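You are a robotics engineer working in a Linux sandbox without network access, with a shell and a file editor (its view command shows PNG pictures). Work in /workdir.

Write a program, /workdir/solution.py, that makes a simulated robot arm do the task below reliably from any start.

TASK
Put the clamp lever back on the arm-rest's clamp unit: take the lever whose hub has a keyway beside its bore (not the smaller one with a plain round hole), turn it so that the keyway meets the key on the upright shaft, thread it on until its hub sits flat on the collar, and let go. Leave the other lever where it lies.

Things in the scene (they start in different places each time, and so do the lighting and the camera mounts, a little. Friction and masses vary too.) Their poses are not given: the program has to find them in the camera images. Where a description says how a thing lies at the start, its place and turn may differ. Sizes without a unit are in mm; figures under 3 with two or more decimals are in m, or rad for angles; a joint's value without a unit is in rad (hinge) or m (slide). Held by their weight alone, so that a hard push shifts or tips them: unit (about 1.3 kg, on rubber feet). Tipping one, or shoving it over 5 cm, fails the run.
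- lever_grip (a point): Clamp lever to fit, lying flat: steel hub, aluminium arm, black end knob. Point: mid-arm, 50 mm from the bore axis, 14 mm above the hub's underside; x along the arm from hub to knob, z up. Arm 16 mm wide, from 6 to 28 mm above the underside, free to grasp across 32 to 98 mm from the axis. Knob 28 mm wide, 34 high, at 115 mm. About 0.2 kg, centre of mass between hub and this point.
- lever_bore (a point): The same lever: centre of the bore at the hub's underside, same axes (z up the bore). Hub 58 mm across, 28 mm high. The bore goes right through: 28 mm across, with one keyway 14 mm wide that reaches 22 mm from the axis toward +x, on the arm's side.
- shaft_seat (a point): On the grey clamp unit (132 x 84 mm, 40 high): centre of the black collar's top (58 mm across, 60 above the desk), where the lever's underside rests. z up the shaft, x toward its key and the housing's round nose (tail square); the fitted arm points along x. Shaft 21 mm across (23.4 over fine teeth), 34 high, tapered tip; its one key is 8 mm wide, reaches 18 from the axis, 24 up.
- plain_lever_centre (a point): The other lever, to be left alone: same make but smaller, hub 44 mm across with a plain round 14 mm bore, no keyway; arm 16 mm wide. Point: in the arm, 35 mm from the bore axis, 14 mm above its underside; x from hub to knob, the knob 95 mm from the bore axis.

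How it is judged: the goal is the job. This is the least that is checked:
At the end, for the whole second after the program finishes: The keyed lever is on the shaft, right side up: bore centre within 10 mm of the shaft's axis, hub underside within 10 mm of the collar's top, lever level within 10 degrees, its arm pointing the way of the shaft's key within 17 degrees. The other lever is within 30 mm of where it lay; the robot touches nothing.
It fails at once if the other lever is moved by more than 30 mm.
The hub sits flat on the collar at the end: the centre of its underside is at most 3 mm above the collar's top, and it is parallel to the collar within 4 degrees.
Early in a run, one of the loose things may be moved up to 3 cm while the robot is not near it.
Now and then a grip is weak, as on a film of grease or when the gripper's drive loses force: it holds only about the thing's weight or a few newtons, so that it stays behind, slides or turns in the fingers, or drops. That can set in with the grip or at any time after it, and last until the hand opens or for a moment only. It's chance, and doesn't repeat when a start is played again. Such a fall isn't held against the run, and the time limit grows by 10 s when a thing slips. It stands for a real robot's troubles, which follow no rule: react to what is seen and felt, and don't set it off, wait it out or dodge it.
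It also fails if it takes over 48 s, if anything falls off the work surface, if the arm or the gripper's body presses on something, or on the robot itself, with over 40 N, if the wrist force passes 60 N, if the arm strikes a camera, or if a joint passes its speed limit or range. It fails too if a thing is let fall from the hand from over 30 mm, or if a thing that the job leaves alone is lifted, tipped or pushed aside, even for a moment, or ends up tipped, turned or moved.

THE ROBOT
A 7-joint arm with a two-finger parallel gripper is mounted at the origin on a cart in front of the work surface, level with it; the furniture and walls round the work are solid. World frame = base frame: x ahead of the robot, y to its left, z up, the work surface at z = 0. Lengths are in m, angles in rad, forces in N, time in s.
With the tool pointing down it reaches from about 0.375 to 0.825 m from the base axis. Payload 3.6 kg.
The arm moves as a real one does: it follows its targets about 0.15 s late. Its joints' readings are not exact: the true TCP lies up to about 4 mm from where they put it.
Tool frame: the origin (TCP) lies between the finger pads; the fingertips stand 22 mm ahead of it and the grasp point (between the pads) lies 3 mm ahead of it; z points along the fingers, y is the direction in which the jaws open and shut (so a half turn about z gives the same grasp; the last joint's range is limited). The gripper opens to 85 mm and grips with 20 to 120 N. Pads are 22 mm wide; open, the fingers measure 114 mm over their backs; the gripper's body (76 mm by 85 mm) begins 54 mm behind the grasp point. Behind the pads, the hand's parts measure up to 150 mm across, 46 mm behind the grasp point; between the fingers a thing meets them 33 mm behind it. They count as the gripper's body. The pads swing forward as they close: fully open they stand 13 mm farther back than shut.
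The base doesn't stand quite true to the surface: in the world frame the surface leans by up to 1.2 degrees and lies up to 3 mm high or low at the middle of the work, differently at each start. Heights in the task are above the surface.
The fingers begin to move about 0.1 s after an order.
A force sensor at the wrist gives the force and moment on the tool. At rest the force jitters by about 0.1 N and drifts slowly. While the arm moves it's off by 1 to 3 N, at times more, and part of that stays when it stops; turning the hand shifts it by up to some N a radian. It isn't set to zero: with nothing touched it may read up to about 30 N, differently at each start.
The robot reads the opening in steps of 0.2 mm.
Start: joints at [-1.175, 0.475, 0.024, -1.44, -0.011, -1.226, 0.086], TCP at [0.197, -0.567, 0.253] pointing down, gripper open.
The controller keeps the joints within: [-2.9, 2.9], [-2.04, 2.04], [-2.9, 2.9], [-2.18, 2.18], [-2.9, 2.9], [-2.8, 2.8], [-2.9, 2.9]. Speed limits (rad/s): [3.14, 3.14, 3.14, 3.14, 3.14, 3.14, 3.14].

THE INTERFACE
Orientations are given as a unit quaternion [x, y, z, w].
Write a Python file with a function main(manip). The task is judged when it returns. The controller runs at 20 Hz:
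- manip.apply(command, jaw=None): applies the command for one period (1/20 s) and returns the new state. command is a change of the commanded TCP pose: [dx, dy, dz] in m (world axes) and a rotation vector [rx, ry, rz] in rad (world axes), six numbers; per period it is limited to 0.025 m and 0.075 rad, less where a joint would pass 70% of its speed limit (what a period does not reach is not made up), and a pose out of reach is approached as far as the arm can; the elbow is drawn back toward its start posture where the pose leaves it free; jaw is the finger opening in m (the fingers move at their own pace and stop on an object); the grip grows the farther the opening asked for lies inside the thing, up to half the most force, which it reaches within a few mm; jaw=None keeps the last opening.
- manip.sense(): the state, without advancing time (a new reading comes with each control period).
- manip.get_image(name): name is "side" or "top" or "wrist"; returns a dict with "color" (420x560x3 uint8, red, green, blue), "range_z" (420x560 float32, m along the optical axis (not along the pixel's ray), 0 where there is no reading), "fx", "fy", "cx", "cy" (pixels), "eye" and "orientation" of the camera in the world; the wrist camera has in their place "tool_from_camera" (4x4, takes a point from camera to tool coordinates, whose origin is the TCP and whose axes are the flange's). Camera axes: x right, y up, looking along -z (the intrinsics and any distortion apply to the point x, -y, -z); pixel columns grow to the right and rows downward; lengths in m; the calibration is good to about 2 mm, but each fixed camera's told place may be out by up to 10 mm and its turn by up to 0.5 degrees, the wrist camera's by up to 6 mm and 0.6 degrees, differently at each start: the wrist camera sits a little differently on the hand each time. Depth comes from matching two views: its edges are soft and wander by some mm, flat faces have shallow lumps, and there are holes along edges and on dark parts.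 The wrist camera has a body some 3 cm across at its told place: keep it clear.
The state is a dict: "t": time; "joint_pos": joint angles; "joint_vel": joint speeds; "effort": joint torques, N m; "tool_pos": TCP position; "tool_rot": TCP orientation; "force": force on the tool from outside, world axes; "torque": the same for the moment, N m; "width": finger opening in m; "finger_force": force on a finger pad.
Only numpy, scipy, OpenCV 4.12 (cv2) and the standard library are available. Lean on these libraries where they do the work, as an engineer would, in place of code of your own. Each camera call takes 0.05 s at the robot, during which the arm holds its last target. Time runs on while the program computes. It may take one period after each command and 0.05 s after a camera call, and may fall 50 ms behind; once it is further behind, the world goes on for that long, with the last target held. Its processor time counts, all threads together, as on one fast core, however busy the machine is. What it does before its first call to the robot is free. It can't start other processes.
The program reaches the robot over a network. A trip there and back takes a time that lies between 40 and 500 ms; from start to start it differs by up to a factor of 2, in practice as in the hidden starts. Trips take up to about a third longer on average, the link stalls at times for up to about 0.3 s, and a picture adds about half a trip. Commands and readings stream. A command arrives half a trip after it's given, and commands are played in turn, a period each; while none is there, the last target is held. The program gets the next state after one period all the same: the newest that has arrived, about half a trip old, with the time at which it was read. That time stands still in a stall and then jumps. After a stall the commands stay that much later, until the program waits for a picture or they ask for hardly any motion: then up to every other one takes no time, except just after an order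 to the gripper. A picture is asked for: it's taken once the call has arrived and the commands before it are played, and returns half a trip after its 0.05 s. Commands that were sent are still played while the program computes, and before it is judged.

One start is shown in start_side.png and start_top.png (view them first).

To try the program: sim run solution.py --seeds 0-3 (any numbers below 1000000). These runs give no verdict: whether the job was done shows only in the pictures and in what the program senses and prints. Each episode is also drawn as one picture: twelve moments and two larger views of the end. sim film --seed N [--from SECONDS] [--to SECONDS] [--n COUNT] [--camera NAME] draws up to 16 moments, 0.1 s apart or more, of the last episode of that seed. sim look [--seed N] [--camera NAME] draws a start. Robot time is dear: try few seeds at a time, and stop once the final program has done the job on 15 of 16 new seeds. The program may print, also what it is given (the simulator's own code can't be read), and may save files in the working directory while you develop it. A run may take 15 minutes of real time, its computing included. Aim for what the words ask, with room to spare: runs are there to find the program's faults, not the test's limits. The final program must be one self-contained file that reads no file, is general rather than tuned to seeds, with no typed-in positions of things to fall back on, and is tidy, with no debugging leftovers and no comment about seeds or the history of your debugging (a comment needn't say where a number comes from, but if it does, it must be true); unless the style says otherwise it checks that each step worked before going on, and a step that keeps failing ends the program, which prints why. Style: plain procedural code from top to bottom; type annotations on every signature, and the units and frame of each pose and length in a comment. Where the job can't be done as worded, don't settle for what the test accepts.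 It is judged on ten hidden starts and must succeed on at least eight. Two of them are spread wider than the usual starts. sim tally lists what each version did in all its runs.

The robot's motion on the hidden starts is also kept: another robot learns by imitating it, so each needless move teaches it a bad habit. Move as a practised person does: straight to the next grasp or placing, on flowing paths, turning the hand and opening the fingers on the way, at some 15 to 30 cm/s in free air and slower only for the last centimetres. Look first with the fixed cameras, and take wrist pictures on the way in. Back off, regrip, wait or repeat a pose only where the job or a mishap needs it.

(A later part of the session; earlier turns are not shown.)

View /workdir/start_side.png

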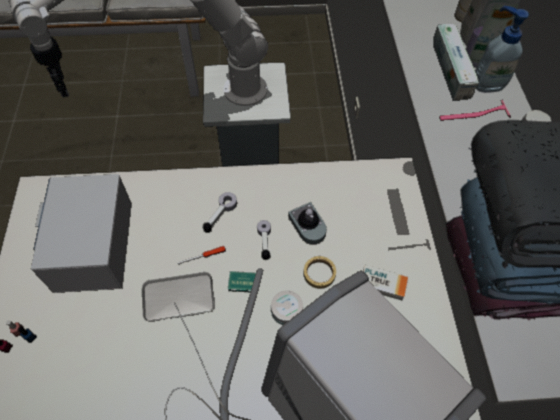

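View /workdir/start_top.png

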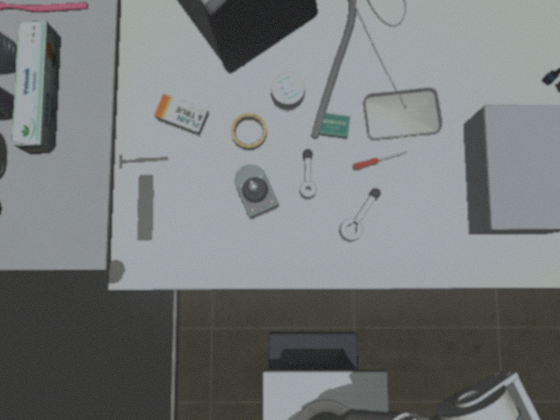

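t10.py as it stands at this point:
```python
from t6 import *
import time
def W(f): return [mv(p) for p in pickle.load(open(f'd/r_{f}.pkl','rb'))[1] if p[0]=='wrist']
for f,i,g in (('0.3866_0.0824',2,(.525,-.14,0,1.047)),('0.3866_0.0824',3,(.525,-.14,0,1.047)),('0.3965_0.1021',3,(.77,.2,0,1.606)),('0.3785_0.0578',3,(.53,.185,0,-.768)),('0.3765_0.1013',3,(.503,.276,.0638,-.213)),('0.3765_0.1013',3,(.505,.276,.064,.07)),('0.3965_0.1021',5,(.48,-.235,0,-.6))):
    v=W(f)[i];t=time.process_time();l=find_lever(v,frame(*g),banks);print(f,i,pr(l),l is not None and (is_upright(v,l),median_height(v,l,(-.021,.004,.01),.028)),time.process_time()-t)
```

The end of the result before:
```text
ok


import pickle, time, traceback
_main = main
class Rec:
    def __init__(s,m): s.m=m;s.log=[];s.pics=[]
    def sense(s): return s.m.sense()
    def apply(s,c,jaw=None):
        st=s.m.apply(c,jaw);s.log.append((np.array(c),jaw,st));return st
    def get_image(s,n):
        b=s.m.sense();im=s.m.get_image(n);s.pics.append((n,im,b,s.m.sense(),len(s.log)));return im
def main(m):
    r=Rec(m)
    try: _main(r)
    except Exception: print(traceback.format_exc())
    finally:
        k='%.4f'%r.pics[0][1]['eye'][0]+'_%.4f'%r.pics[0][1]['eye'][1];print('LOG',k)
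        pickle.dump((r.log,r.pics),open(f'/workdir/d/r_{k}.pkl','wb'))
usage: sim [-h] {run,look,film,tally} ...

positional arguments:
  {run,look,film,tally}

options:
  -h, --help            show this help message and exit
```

```bash
cd /workdir && python3 t10.py 2>&1 | tail -20; cat src.py wrap.txt > dev.py; sim run dev.py --seeds 27-28 2>&1 | tail -70
```

```text
find 0.03 0.04
0.3866_0.0824 2 None False 0.0768055700000001
find 0.03 0.04
0.3866_0.0824 3 None False 0.07450559000000001
find 0.21 0.23
0.3965_0.1021 3 None False 0.07400213999999994
find 0.2 0.24
0.3785_0.0578 3 None False 0.07606690000000005
find 0.0 0.0
0.3765_0.1013 3 None False 0.07423922999999988
find 0.0 0.0
0.3765_0.1013 3 None False 0.0741368200000001
find 0.01 0.02
0.3965_0.1021 5 None False 0.07431736
seed 27: ran (14.82 s, 0.35 s of it while the program computed)
  peaks (forces smoothed over 0.04 s; joint_speed as a share of its limit): {'wrist_N': 10.96, 'joint_speed': 0.49}
  printed:
    far 0.93 0.69 [ 0.638  0.084 -0.209] [ 0.555 -0.27   0.768]
    find 0.71 0.59
    near [ 0.547 -0.272 -0.006  0.709 -0.026 -0.004] [0.05   0.0027 0.03   0.     0.     0.    ]
    Attempt 1, at 6.0 s: the lever slipped out of the fingers.
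    search wrist 0.0 0.65 [ 0.55  -0.275 -0.005  0.768 -0.019 -0.007]
    find 0.74 0.6
    near [ 0.547 -0.271 -0.005  0.694 -0.02  -0.005] [0.05   0.0027 0.03   0.     0.     0.    ]
    held [ 0.0508  0.0031  0.031   0.      0.0036 -0.    ]
    seat [ 0.6378  0.0768  0.0601 -0.244  -0.0134  0.0044]
    waited 0 T 10.72 h 35.2 bore [-2.6 -1.7 43.3] shift [0. 0.] F [ 0.1 -0.2  0.8] w 0.0146 61
    T 11.03 h 21.8 bore [ 1.4  2.4 34.8] shift [0. 0.] F [ 0.2  0.8 -0.5] w 0.0146 61
    T 11.32 h 8.3 bore [ 0.5  0.8 20.6] shift [0. 0.] F [-0.4 -0.2 -0.3] w 0.0146 61
    T 11.62 h -0.3 bore [0.1 0.6 6.7] shift [0. 0.] F [-1.7 -0.4 -0.4] w 0.0146 61
    T 11.88 h -3.3 bore [0.2 0.6 0.4] shift [0. 0.] F [-0.3  0.2  4.3] w 0.0146 62
    offset [-0.2  0.4  0.  -0.3  0.7]
    find 0.64 0.68
    offset [ 0.7 -0.1 -0.3 -0.5  0. ]
    offset [ 0.7 -0.1 -0.3 -0.5  0. ]
    Done: the hub sits on the collar, off by -0.3 mm in height, 0.1 degrees in tilt and 0.5 degrees in heading.
    LOG 0.3734_0.0765
seed 28: ran (11.72 s, 0.34 s of it while the program computed)
  peaks (forces smoothed over 0.04 s; joint_speed as a share of its limit): {'wrist_N': 11.07, 'joint_speed': 0.43}
  printed:
    far 0.95 0.79 [ 0.452  0.336 -0.628] [ 0.455 -0.295  0.908]
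    find 0.77 0.59
    near [ 0.452 -0.305 -0.003  0.865 -0.017 -0.006] [ 0.05   -0.0031  0.03    0.      0.      0.    ]
    held [ 0.0512 -0.0035  0.0299  0.      0.0024 -0.    ]
    seat [ 0.4632  0.3215  0.0599 -0.6582 -0.0187  0.0033]
    waited 0 T 7.79 h 35.2 bore [ 0.2 -2.3 42.5] shift [0. 0.] F [ 0.7  0.7 -0. ] w 0.0146 61
    T 8.09 h 21.8 bore [ 0.7  2.6 32.8] shift [0. 0.] F [-0.6  0.3  0.2] w 0.0146 61
    T 8.39 h 8.3 bore [ 0.   1.1 18.3] shift [0. 0.] F [-0.3 -0.  -0.6] w 0.0146 61
    T 8.69 h -0.3 bore [-0.1  0.6  5.1] shift [0. 0.] F [-0.2 -0.4 -0.8] w 0.0146 61
    T 8.99 h -3.9 bore [ 0.   0.6 -0.7] shift [0. 0.] F [-0.1 -0.1  4.5] w 0.0146 62
    T 8.99 h -3.9 bore [ 0.   0.6 -0.7] shift [0. 0.] F [-0.1 -0.1  4.5] w 0.0146 62
    offset [ 0.1  0.5 -0.3 -0.3  0.5]
    find 0.66 0.67
    offset [ 1.3 -0.8 -0.   0.5  0.1]
    offset [ 1.3 -0.8 -0.   0.5  0.1]
    Done: the hub sits on the collar, off by -0.0 mm in height, 0.1 degrees in tilt and 0.5 degrees in heading.
    LOG 0.3556_0.0918
seed 27 drawn, picture: /workdir/pics/film_48_27.png
seed 28 drawn, picture: /workdir/pics/film_48_28.png
2 run
```

```bash
cd /workdir && cat t10.py; cp src.py /tmp/new.py; cp src_v_before_final.py src.py; python3 t10.py | tail -16; cp /tmp/new.py src.py
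```

View /workdir/pics/film_48_27.png

```text
from t6 import *
import time
def W(f): return [mv(p) for p in pickle.load(open(f'd/r_{f}.pkl','rb'))[1] if p[0]=='wrist']
for f,i,g in (('0.3866_0.0824',2,(.525,-.14,0,1.047)),('0.3866_0.0824',3,(.525,-.14,0,1.047)),('0.3965_0.1021',3,(.77,.2,0,1.606)),('0.3785_0.0578',3,(.53,.185,0,-.768)),('0.3765_0.1013',3,(.503,.276,.0638,-.213)),('0.3765_0.1013',3,(.505,.276,.064,.07)),('0.3965_0.1021',5,(.48,-.235,0,-.6))):
    v=W(f)[i];t=time.process_time();l=find_lever(v,frame(*g),banks);print(f,i,pr(l),l is not None and (is_upright(v,l),median_height(v,l,(-.021,.004,.01),.028)),time.process_time()-t)
find 0.03 0.04
0.3866_0.0824 2 None False 0.08094697900000014
find 0.03 0.04
0.3866_0.0824 3 None False 0.0785349500000001
find 0.21 0.23
0.3965_0.1021 3 None False 0.08218871999999999
find 0.2 0.24
0.3785_0.0578 3 None False 0.07604987000000007
find 0.0 0.0
0.3765_0.1013 3 None False 0.0783372
find 0.0 0.0
0.3765_0.1013 3 None False 0.08032371999999999
find 0.01 0.02
0.3965_0.1021 5 None False 0.07524043000000002
```

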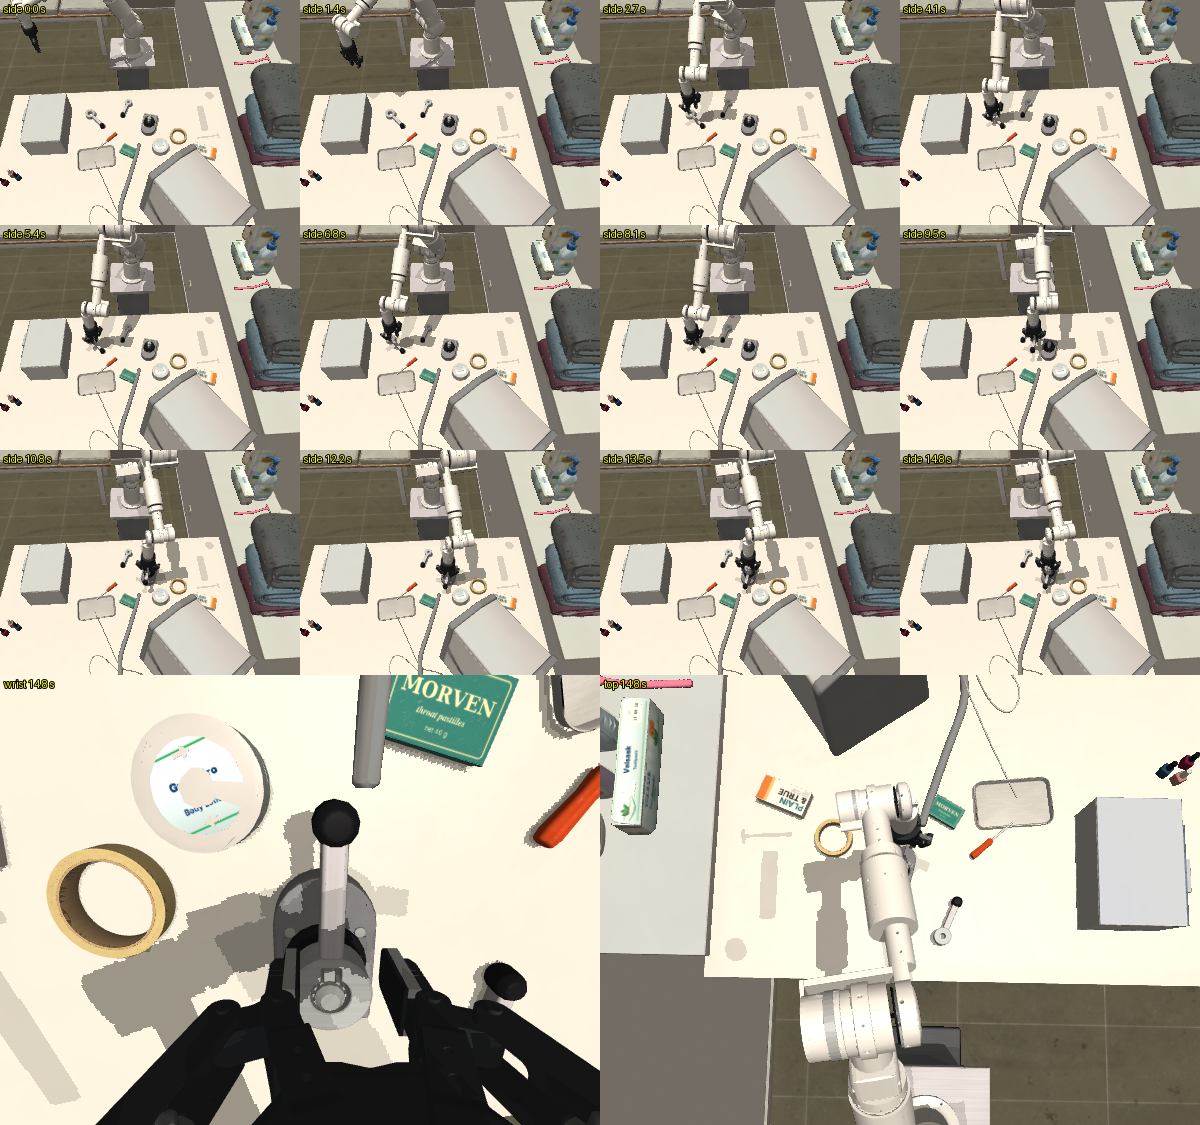

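```bash
cd /workdir && cat t6.py; ls -la --time-style=full-iso d/r_0.3866_0.0824.pkl d/r_0.3965_0.1021.pkl d/r_0.3785_0.0578.pkl d/r_0.3765_0.1013.pkl t10.py; cat t9.py
```

```text
from src import *
import pickle,glob
np.set_printoptions(suppress=True,precision=2,linewidth=200)
def pr(p):
    if p is None: return None
    c=coordinates(p);return np.r_[c[:3]*1e3,np.degrees(c[3:])]
any_way, near = np.radians(np.arange(-180, 180, 8)), np.radians(np.arange(-24, 25, 3))
banks = {"lever": templates(LEVER, LEVER_CUTS, 0.005, any_way),"unit": templates(UNIT, UNIT_CUTS, 0.006, any_way),"lever near": templates(LEVER, LEVER_CUTS, 0.002, near),"plain near": templates(PLAIN, LEVER_CUTS, 0.002, near[4:-4]),"unit near": templates(UNIT, UNIT_CUTS, 0.003, near)}
def mv(p):
    n,im,b,a,k=p;H=hand_pose(a)
    if n!='wrist':return make_view(im,placed(im['eye'],im['orientation']),H)
    H[:3,3]+=.2*(b['tool_pos']-H[:3,3]);return make_view(im,H@TOOL_FROM_HAND@im['tool_from_camera'],H)
if __name__=='__main__':
  o=[]
  for f,gx in (('0.4216_0.0992',.066),('0.3839_0.0689',.058),('0.3760_0.0801',.068)):
    log,pics=pickle.load(open(f'd/r_{f}.pkl','rb'));V=[mv(p) for p in pics]
    area=fit_desk(V[0])@frame(*WORK_CENTRE);u=match(V[0],area,WORK_HALF_SIZE,banks['unit'])[1]
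    u=find_unit(V[2],u,banks);x,y,z=local(u,V[2]['points']).reshape(-1,3).T;r=np.hypot(x,y)
    print(f,'desk',pr(relative(u,on_desk(fit_desk(V[2]),u)))[2],'collar',np.median(z[(r>.016)&(r<.025)&(abs(z-.06)<.006)&(x>0)]),'key',np.median(z[(x>.013)&(x<.017)&(abs(y)<.003)&(z>.075)]))
    for lo in np.arange(.078,.098,.002):
        m=(z>lo)&(z<lo+.002)&(r<.02)&(y<0)&(x<.006)&(x>-.002)
        if m.sum(): print('   z',round(lo*1e3+1),'r',np.median(r[m]).round(4),m.sum(),end='')
    print();l=held_lever(V[2],frame(gx,0,.03));print(' held',pr(relative(V[2]['hand'],l)))
    for v in (V[1],V[4]):
        x,y,z=local(v['hand'],v['points']).reshape(-1,3).T
        for z0,z1 in((-.015,.005),(.0,.02),(.02,.04)):
            m=(z>z0)&(z<z1)&(abs(x)<.025)&(abs(y)<.08)
            a,b=y[m&(y>0)],y[m&(y<0)];print('  ',z0,'med',(np.median(a)+np.median(b))/2*1e3,'inner',(np.percentile(a,10)+np.percentile(b,90))/2*1e3,'outer',(np.percentile(a,97)+np.percentile(b,3))/2*1e3,'x',np.percentile(x[m],80)*1e3)
    o.append(cv2.resize(pics[4][1]['color'][60:380,200:400,::-1],None,fx=3,fy=3,interpolation=cv2.INTER_CUBIC))
  cv2.imwrite('m.png',((np.hstack(o)/255)**.6*255).astype(np.uint8))
-rw-r--r-- 1 agent agent 13388114 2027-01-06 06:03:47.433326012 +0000 d/r_0.3765_0.1013.pkl
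-rw-r--r-- 1 agent agent 11660576 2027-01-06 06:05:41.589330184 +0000 d/r_0.3785_0.0578.pkl
-rw-r--r-- 1 agent agent 11735254 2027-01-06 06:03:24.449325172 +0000 d/r_0.3866_0.0824.pkl
-rw-r--r-- 1 agent agent 28103104 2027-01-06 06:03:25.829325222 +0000 d/r_0.3965_0.1021.pkl
-rw-r--r-- 1 agent agent      601 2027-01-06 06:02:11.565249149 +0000 t10.py
import pickle,sys,numpy as np,cv2
rows=[]
for f in sys.argv[1:]:
    f,ix=f.split(':');log,pics=pickle.load(open(f'd/r_{f}.pkl','rb'));w=[p for p in pics if p[0]=='wrist'];o=[]
    for i in ix.split(','):
        n,im,b,a,k=w[int(i)];c=((im['color'][...,::-1]/255)**.6*255).astype(np.uint8).copy();cv2.putText(c,f"{f} {a['t']:.1f}",(5,20),0,.7,(0,0,255),2);o.append(c)
    rows.append(np.hstack(o))
cv2.imwrite('m.png',np.vstack(rows))
```

```bash
cd /workdir && grep -v '#DBG' src.py > solution.py && md5sum solution.py && sim run solution.py --seeds 100-103 2>&1 | tail -40
```

```text
65cf49e81b52becc734b567bb58800a7  solution.py
seed 100: ran (12.39 s, 0.27 s of it while the program computed)
  peaks (forces smoothed over 0.04 s; joint_speed as a share of its limit): {'wrist_N': 12.06, 'joint_speed': 0.38}
  printed:
    Done: the hub sits on the collar, off by -0.6 mm in height, 0.3 degrees in tilt and 0.9 degrees in heading.
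seed 101: ran (12.43 s, 0.27 s of it while the program computed)
  peaks (forces smoothed over 0.04 s; joint_speed as a share of its limit): {'wrist_N': 16.11, 'joint_speed': 0.19}
  printed:
    Done: the hub sits on the collar, off by 0.1 mm in height, 0.1 degrees in tilt and 0.4 degrees in heading.
seed 102: ran (15.65 s, 0.32 s of it while the program computed)
  peaks (forces smoothed over 0.04 s; joint_speed as a share of its limit): {'wrist_N': 11.6, 'joint_speed': 0.49}
  printed:
    Attempt 1, at 5.9 s: the lever slipped out of the fingers.
    Done: the hub sits on the collar, off by 0.0 mm in height, 0.4 degrees in tilt and 0.5 degrees in heading.
seed 103: ran (13.15 s, 0.27 s of it while the program computed)
  peaks (forces smoothed over 0.04 s; joint_speed as a share of its limit): {'wrist_N': 12.97, 'joint_speed': 0.39}
  printed:
    Done: the hub sits on the collar, off by -0.5 mm in height, 0.2 degrees in tilt and 0.6 degrees in heading.
seed 100 drawn, picture: /workdir/pics/film_52_100.png
seed 101 drawn, picture: /workdir/pics/film_52_101.png
seed 102 drawn, picture: /workdir/pics/film_52_102.png
seed 103 drawn, picture: /workdir/pics/film_52_103.png
4 run
```

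```bash
cd /workdir && cat > sheet.py <<'EOF'
import sys,cv2,glob,numpy as np
rows=[]
for s in sys.argv[1:]:
    f=sorted(glob.glob(f'pics/film_*_{s}.png'),key=lambda p:int(p.split('_')[1]))[-1]
    im=cv2.imread(f);h=im.shape[0]
    first=cv2.resize(im[:225,:300],(500,375));last=cv2.resize(im[450:675,900:],(500,375));w=cv2.resize(im[675:,:600],(500,375))
    r=np.hstack([first,last,w]);cv2.putText(r,s,(420,30),0,1,(0,0,255),2);rows.append(r)
cv2.imwrite('m.png',np.vstack(rows))
EOF
python3 sheet.py 100 101 102 103
```

View /workdir/m.png

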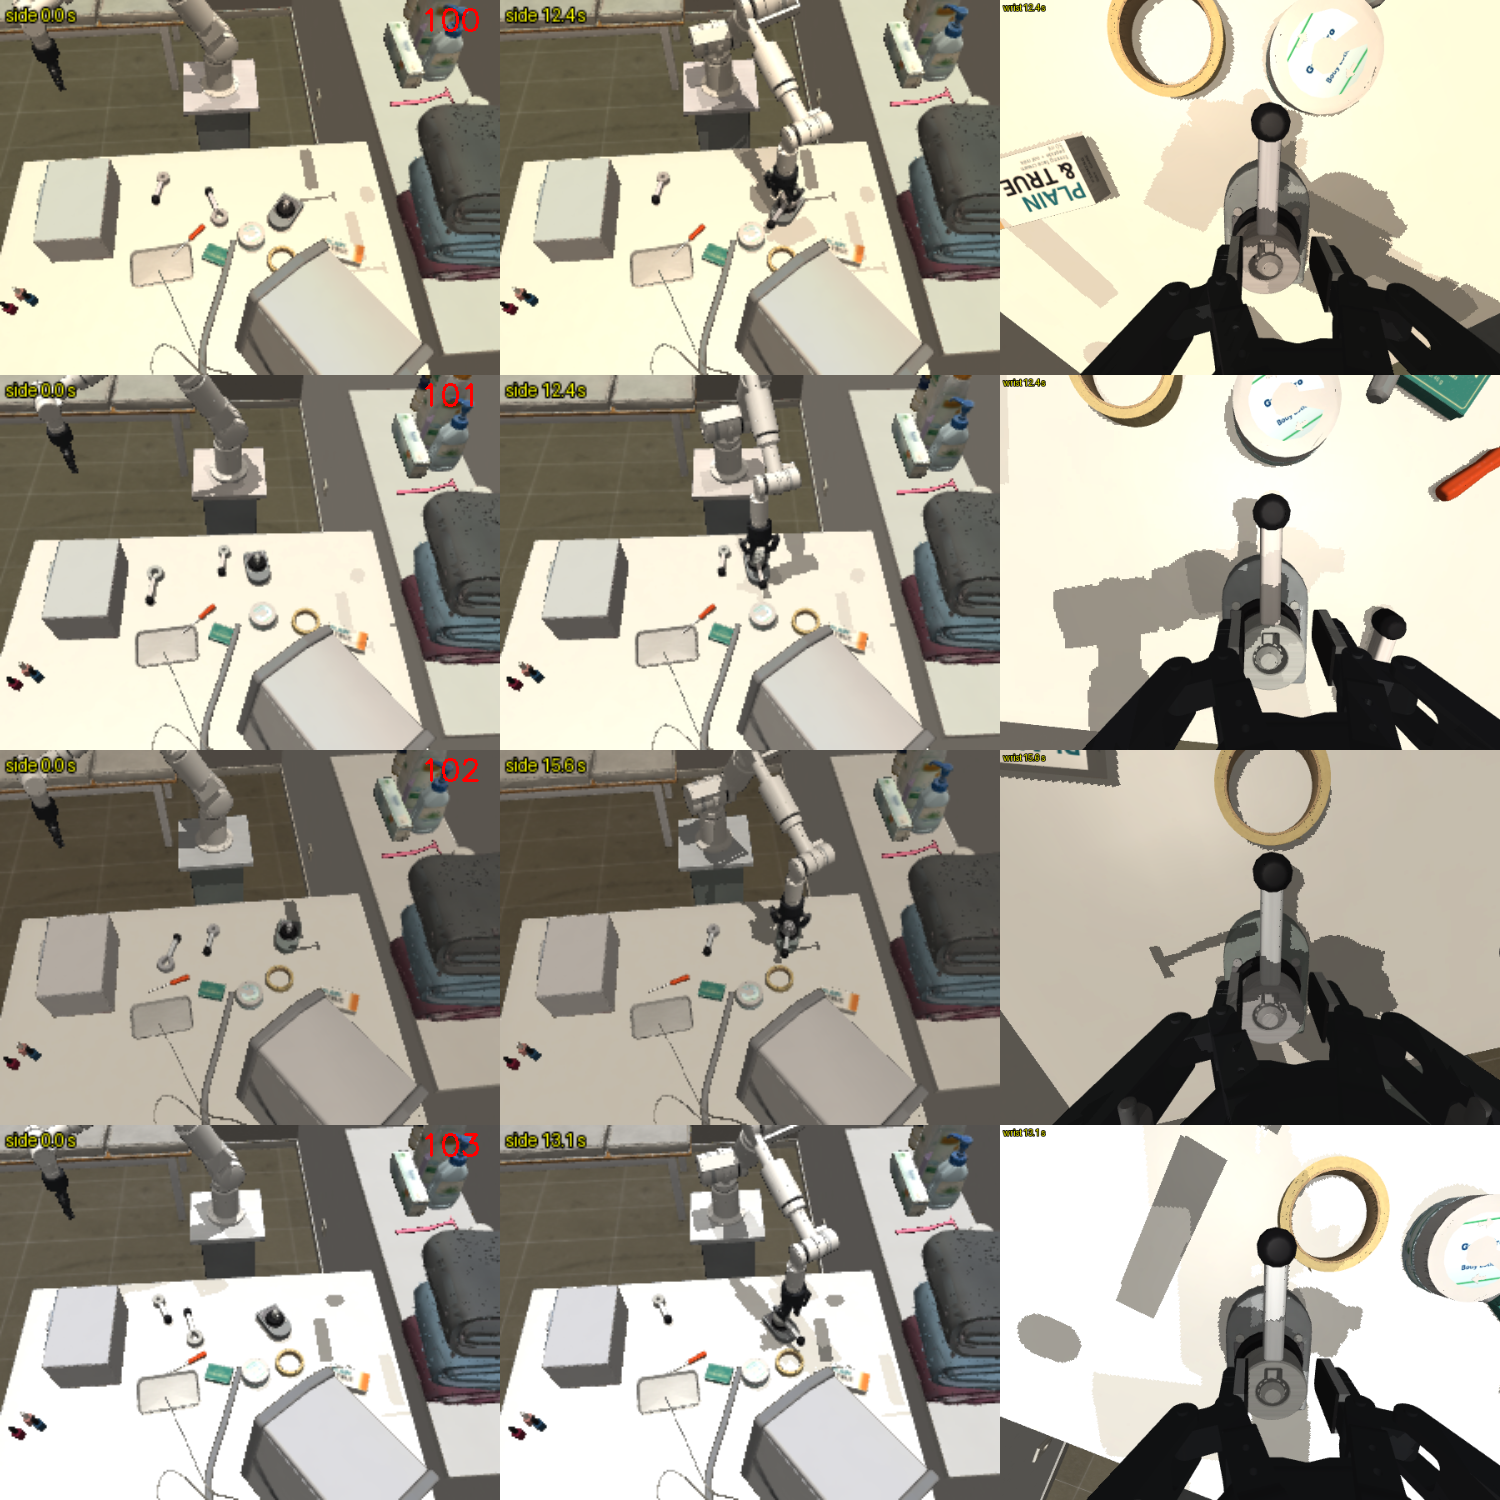

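```bash
cd /workdir && sim run solution.py --seeds 104-107 2>&1 | tail -40; python3 sheet.py 104 105 106 107
```

View /workdir/m.png

```text
seed 104: ran (11.72 s, 0.28 s of it while the program computed)
  peaks (forces smoothed over 0.04 s; joint_speed as a share of its limit): {'wrist_N': 13.42, 'joint_speed': 0.44}
  printed:
    Done: the hub sits on the collar, off by 0.0 mm in height, 0.0 degrees in tilt and 0.0 degrees in heading.
seed 105: ran (12.22 s, 0.28 s of it while the program computed)
  peaks (forces smoothed over 0.04 s; joint_speed as a share of its limit): {'wrist_N': 11.32, 'joint_speed': 0.44}
  printed:
    Done: the hub sits on the collar, off by -0.5 mm in height, 0.4 degrees in tilt and 0.7 degrees in heading.
seed 106: ran (13.35 s, 0.28 s of it while the program computed)
  peaks (forces smoothed over 0.04 s; joint_speed as a share of its limit): {'wrist_N': 16.52, 'joint_speed': 0.41}
  printed:
    Done: the hub sits on the collar, off by -0.3 mm in height, 0.3 degrees in tilt and 0.4 degrees in heading.
seed 107: ran (11.83 s, 0.28 s of it while the program computed)
  peaks (forces smoothed over 0.04 s; joint_speed as a share of its limit): {'wrist_N': 12.56, 'joint_speed': 0.18}
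  printed:
    Done: the hub sits on the collar, off by -0.2 mm in height, 0.1 degrees in tilt and 0.2 degrees in heading.
seed 104 drawn, picture: /workdir/pics/film_56_104.png
seed 105 drawn, picture: /workdir/pics/film_56_105.png
seed 106 drawn, picture: /workdir/pics/film_56_106.png
seed 107 drawn, picture: /workdir/pics/film_56_107.png
4 run
```

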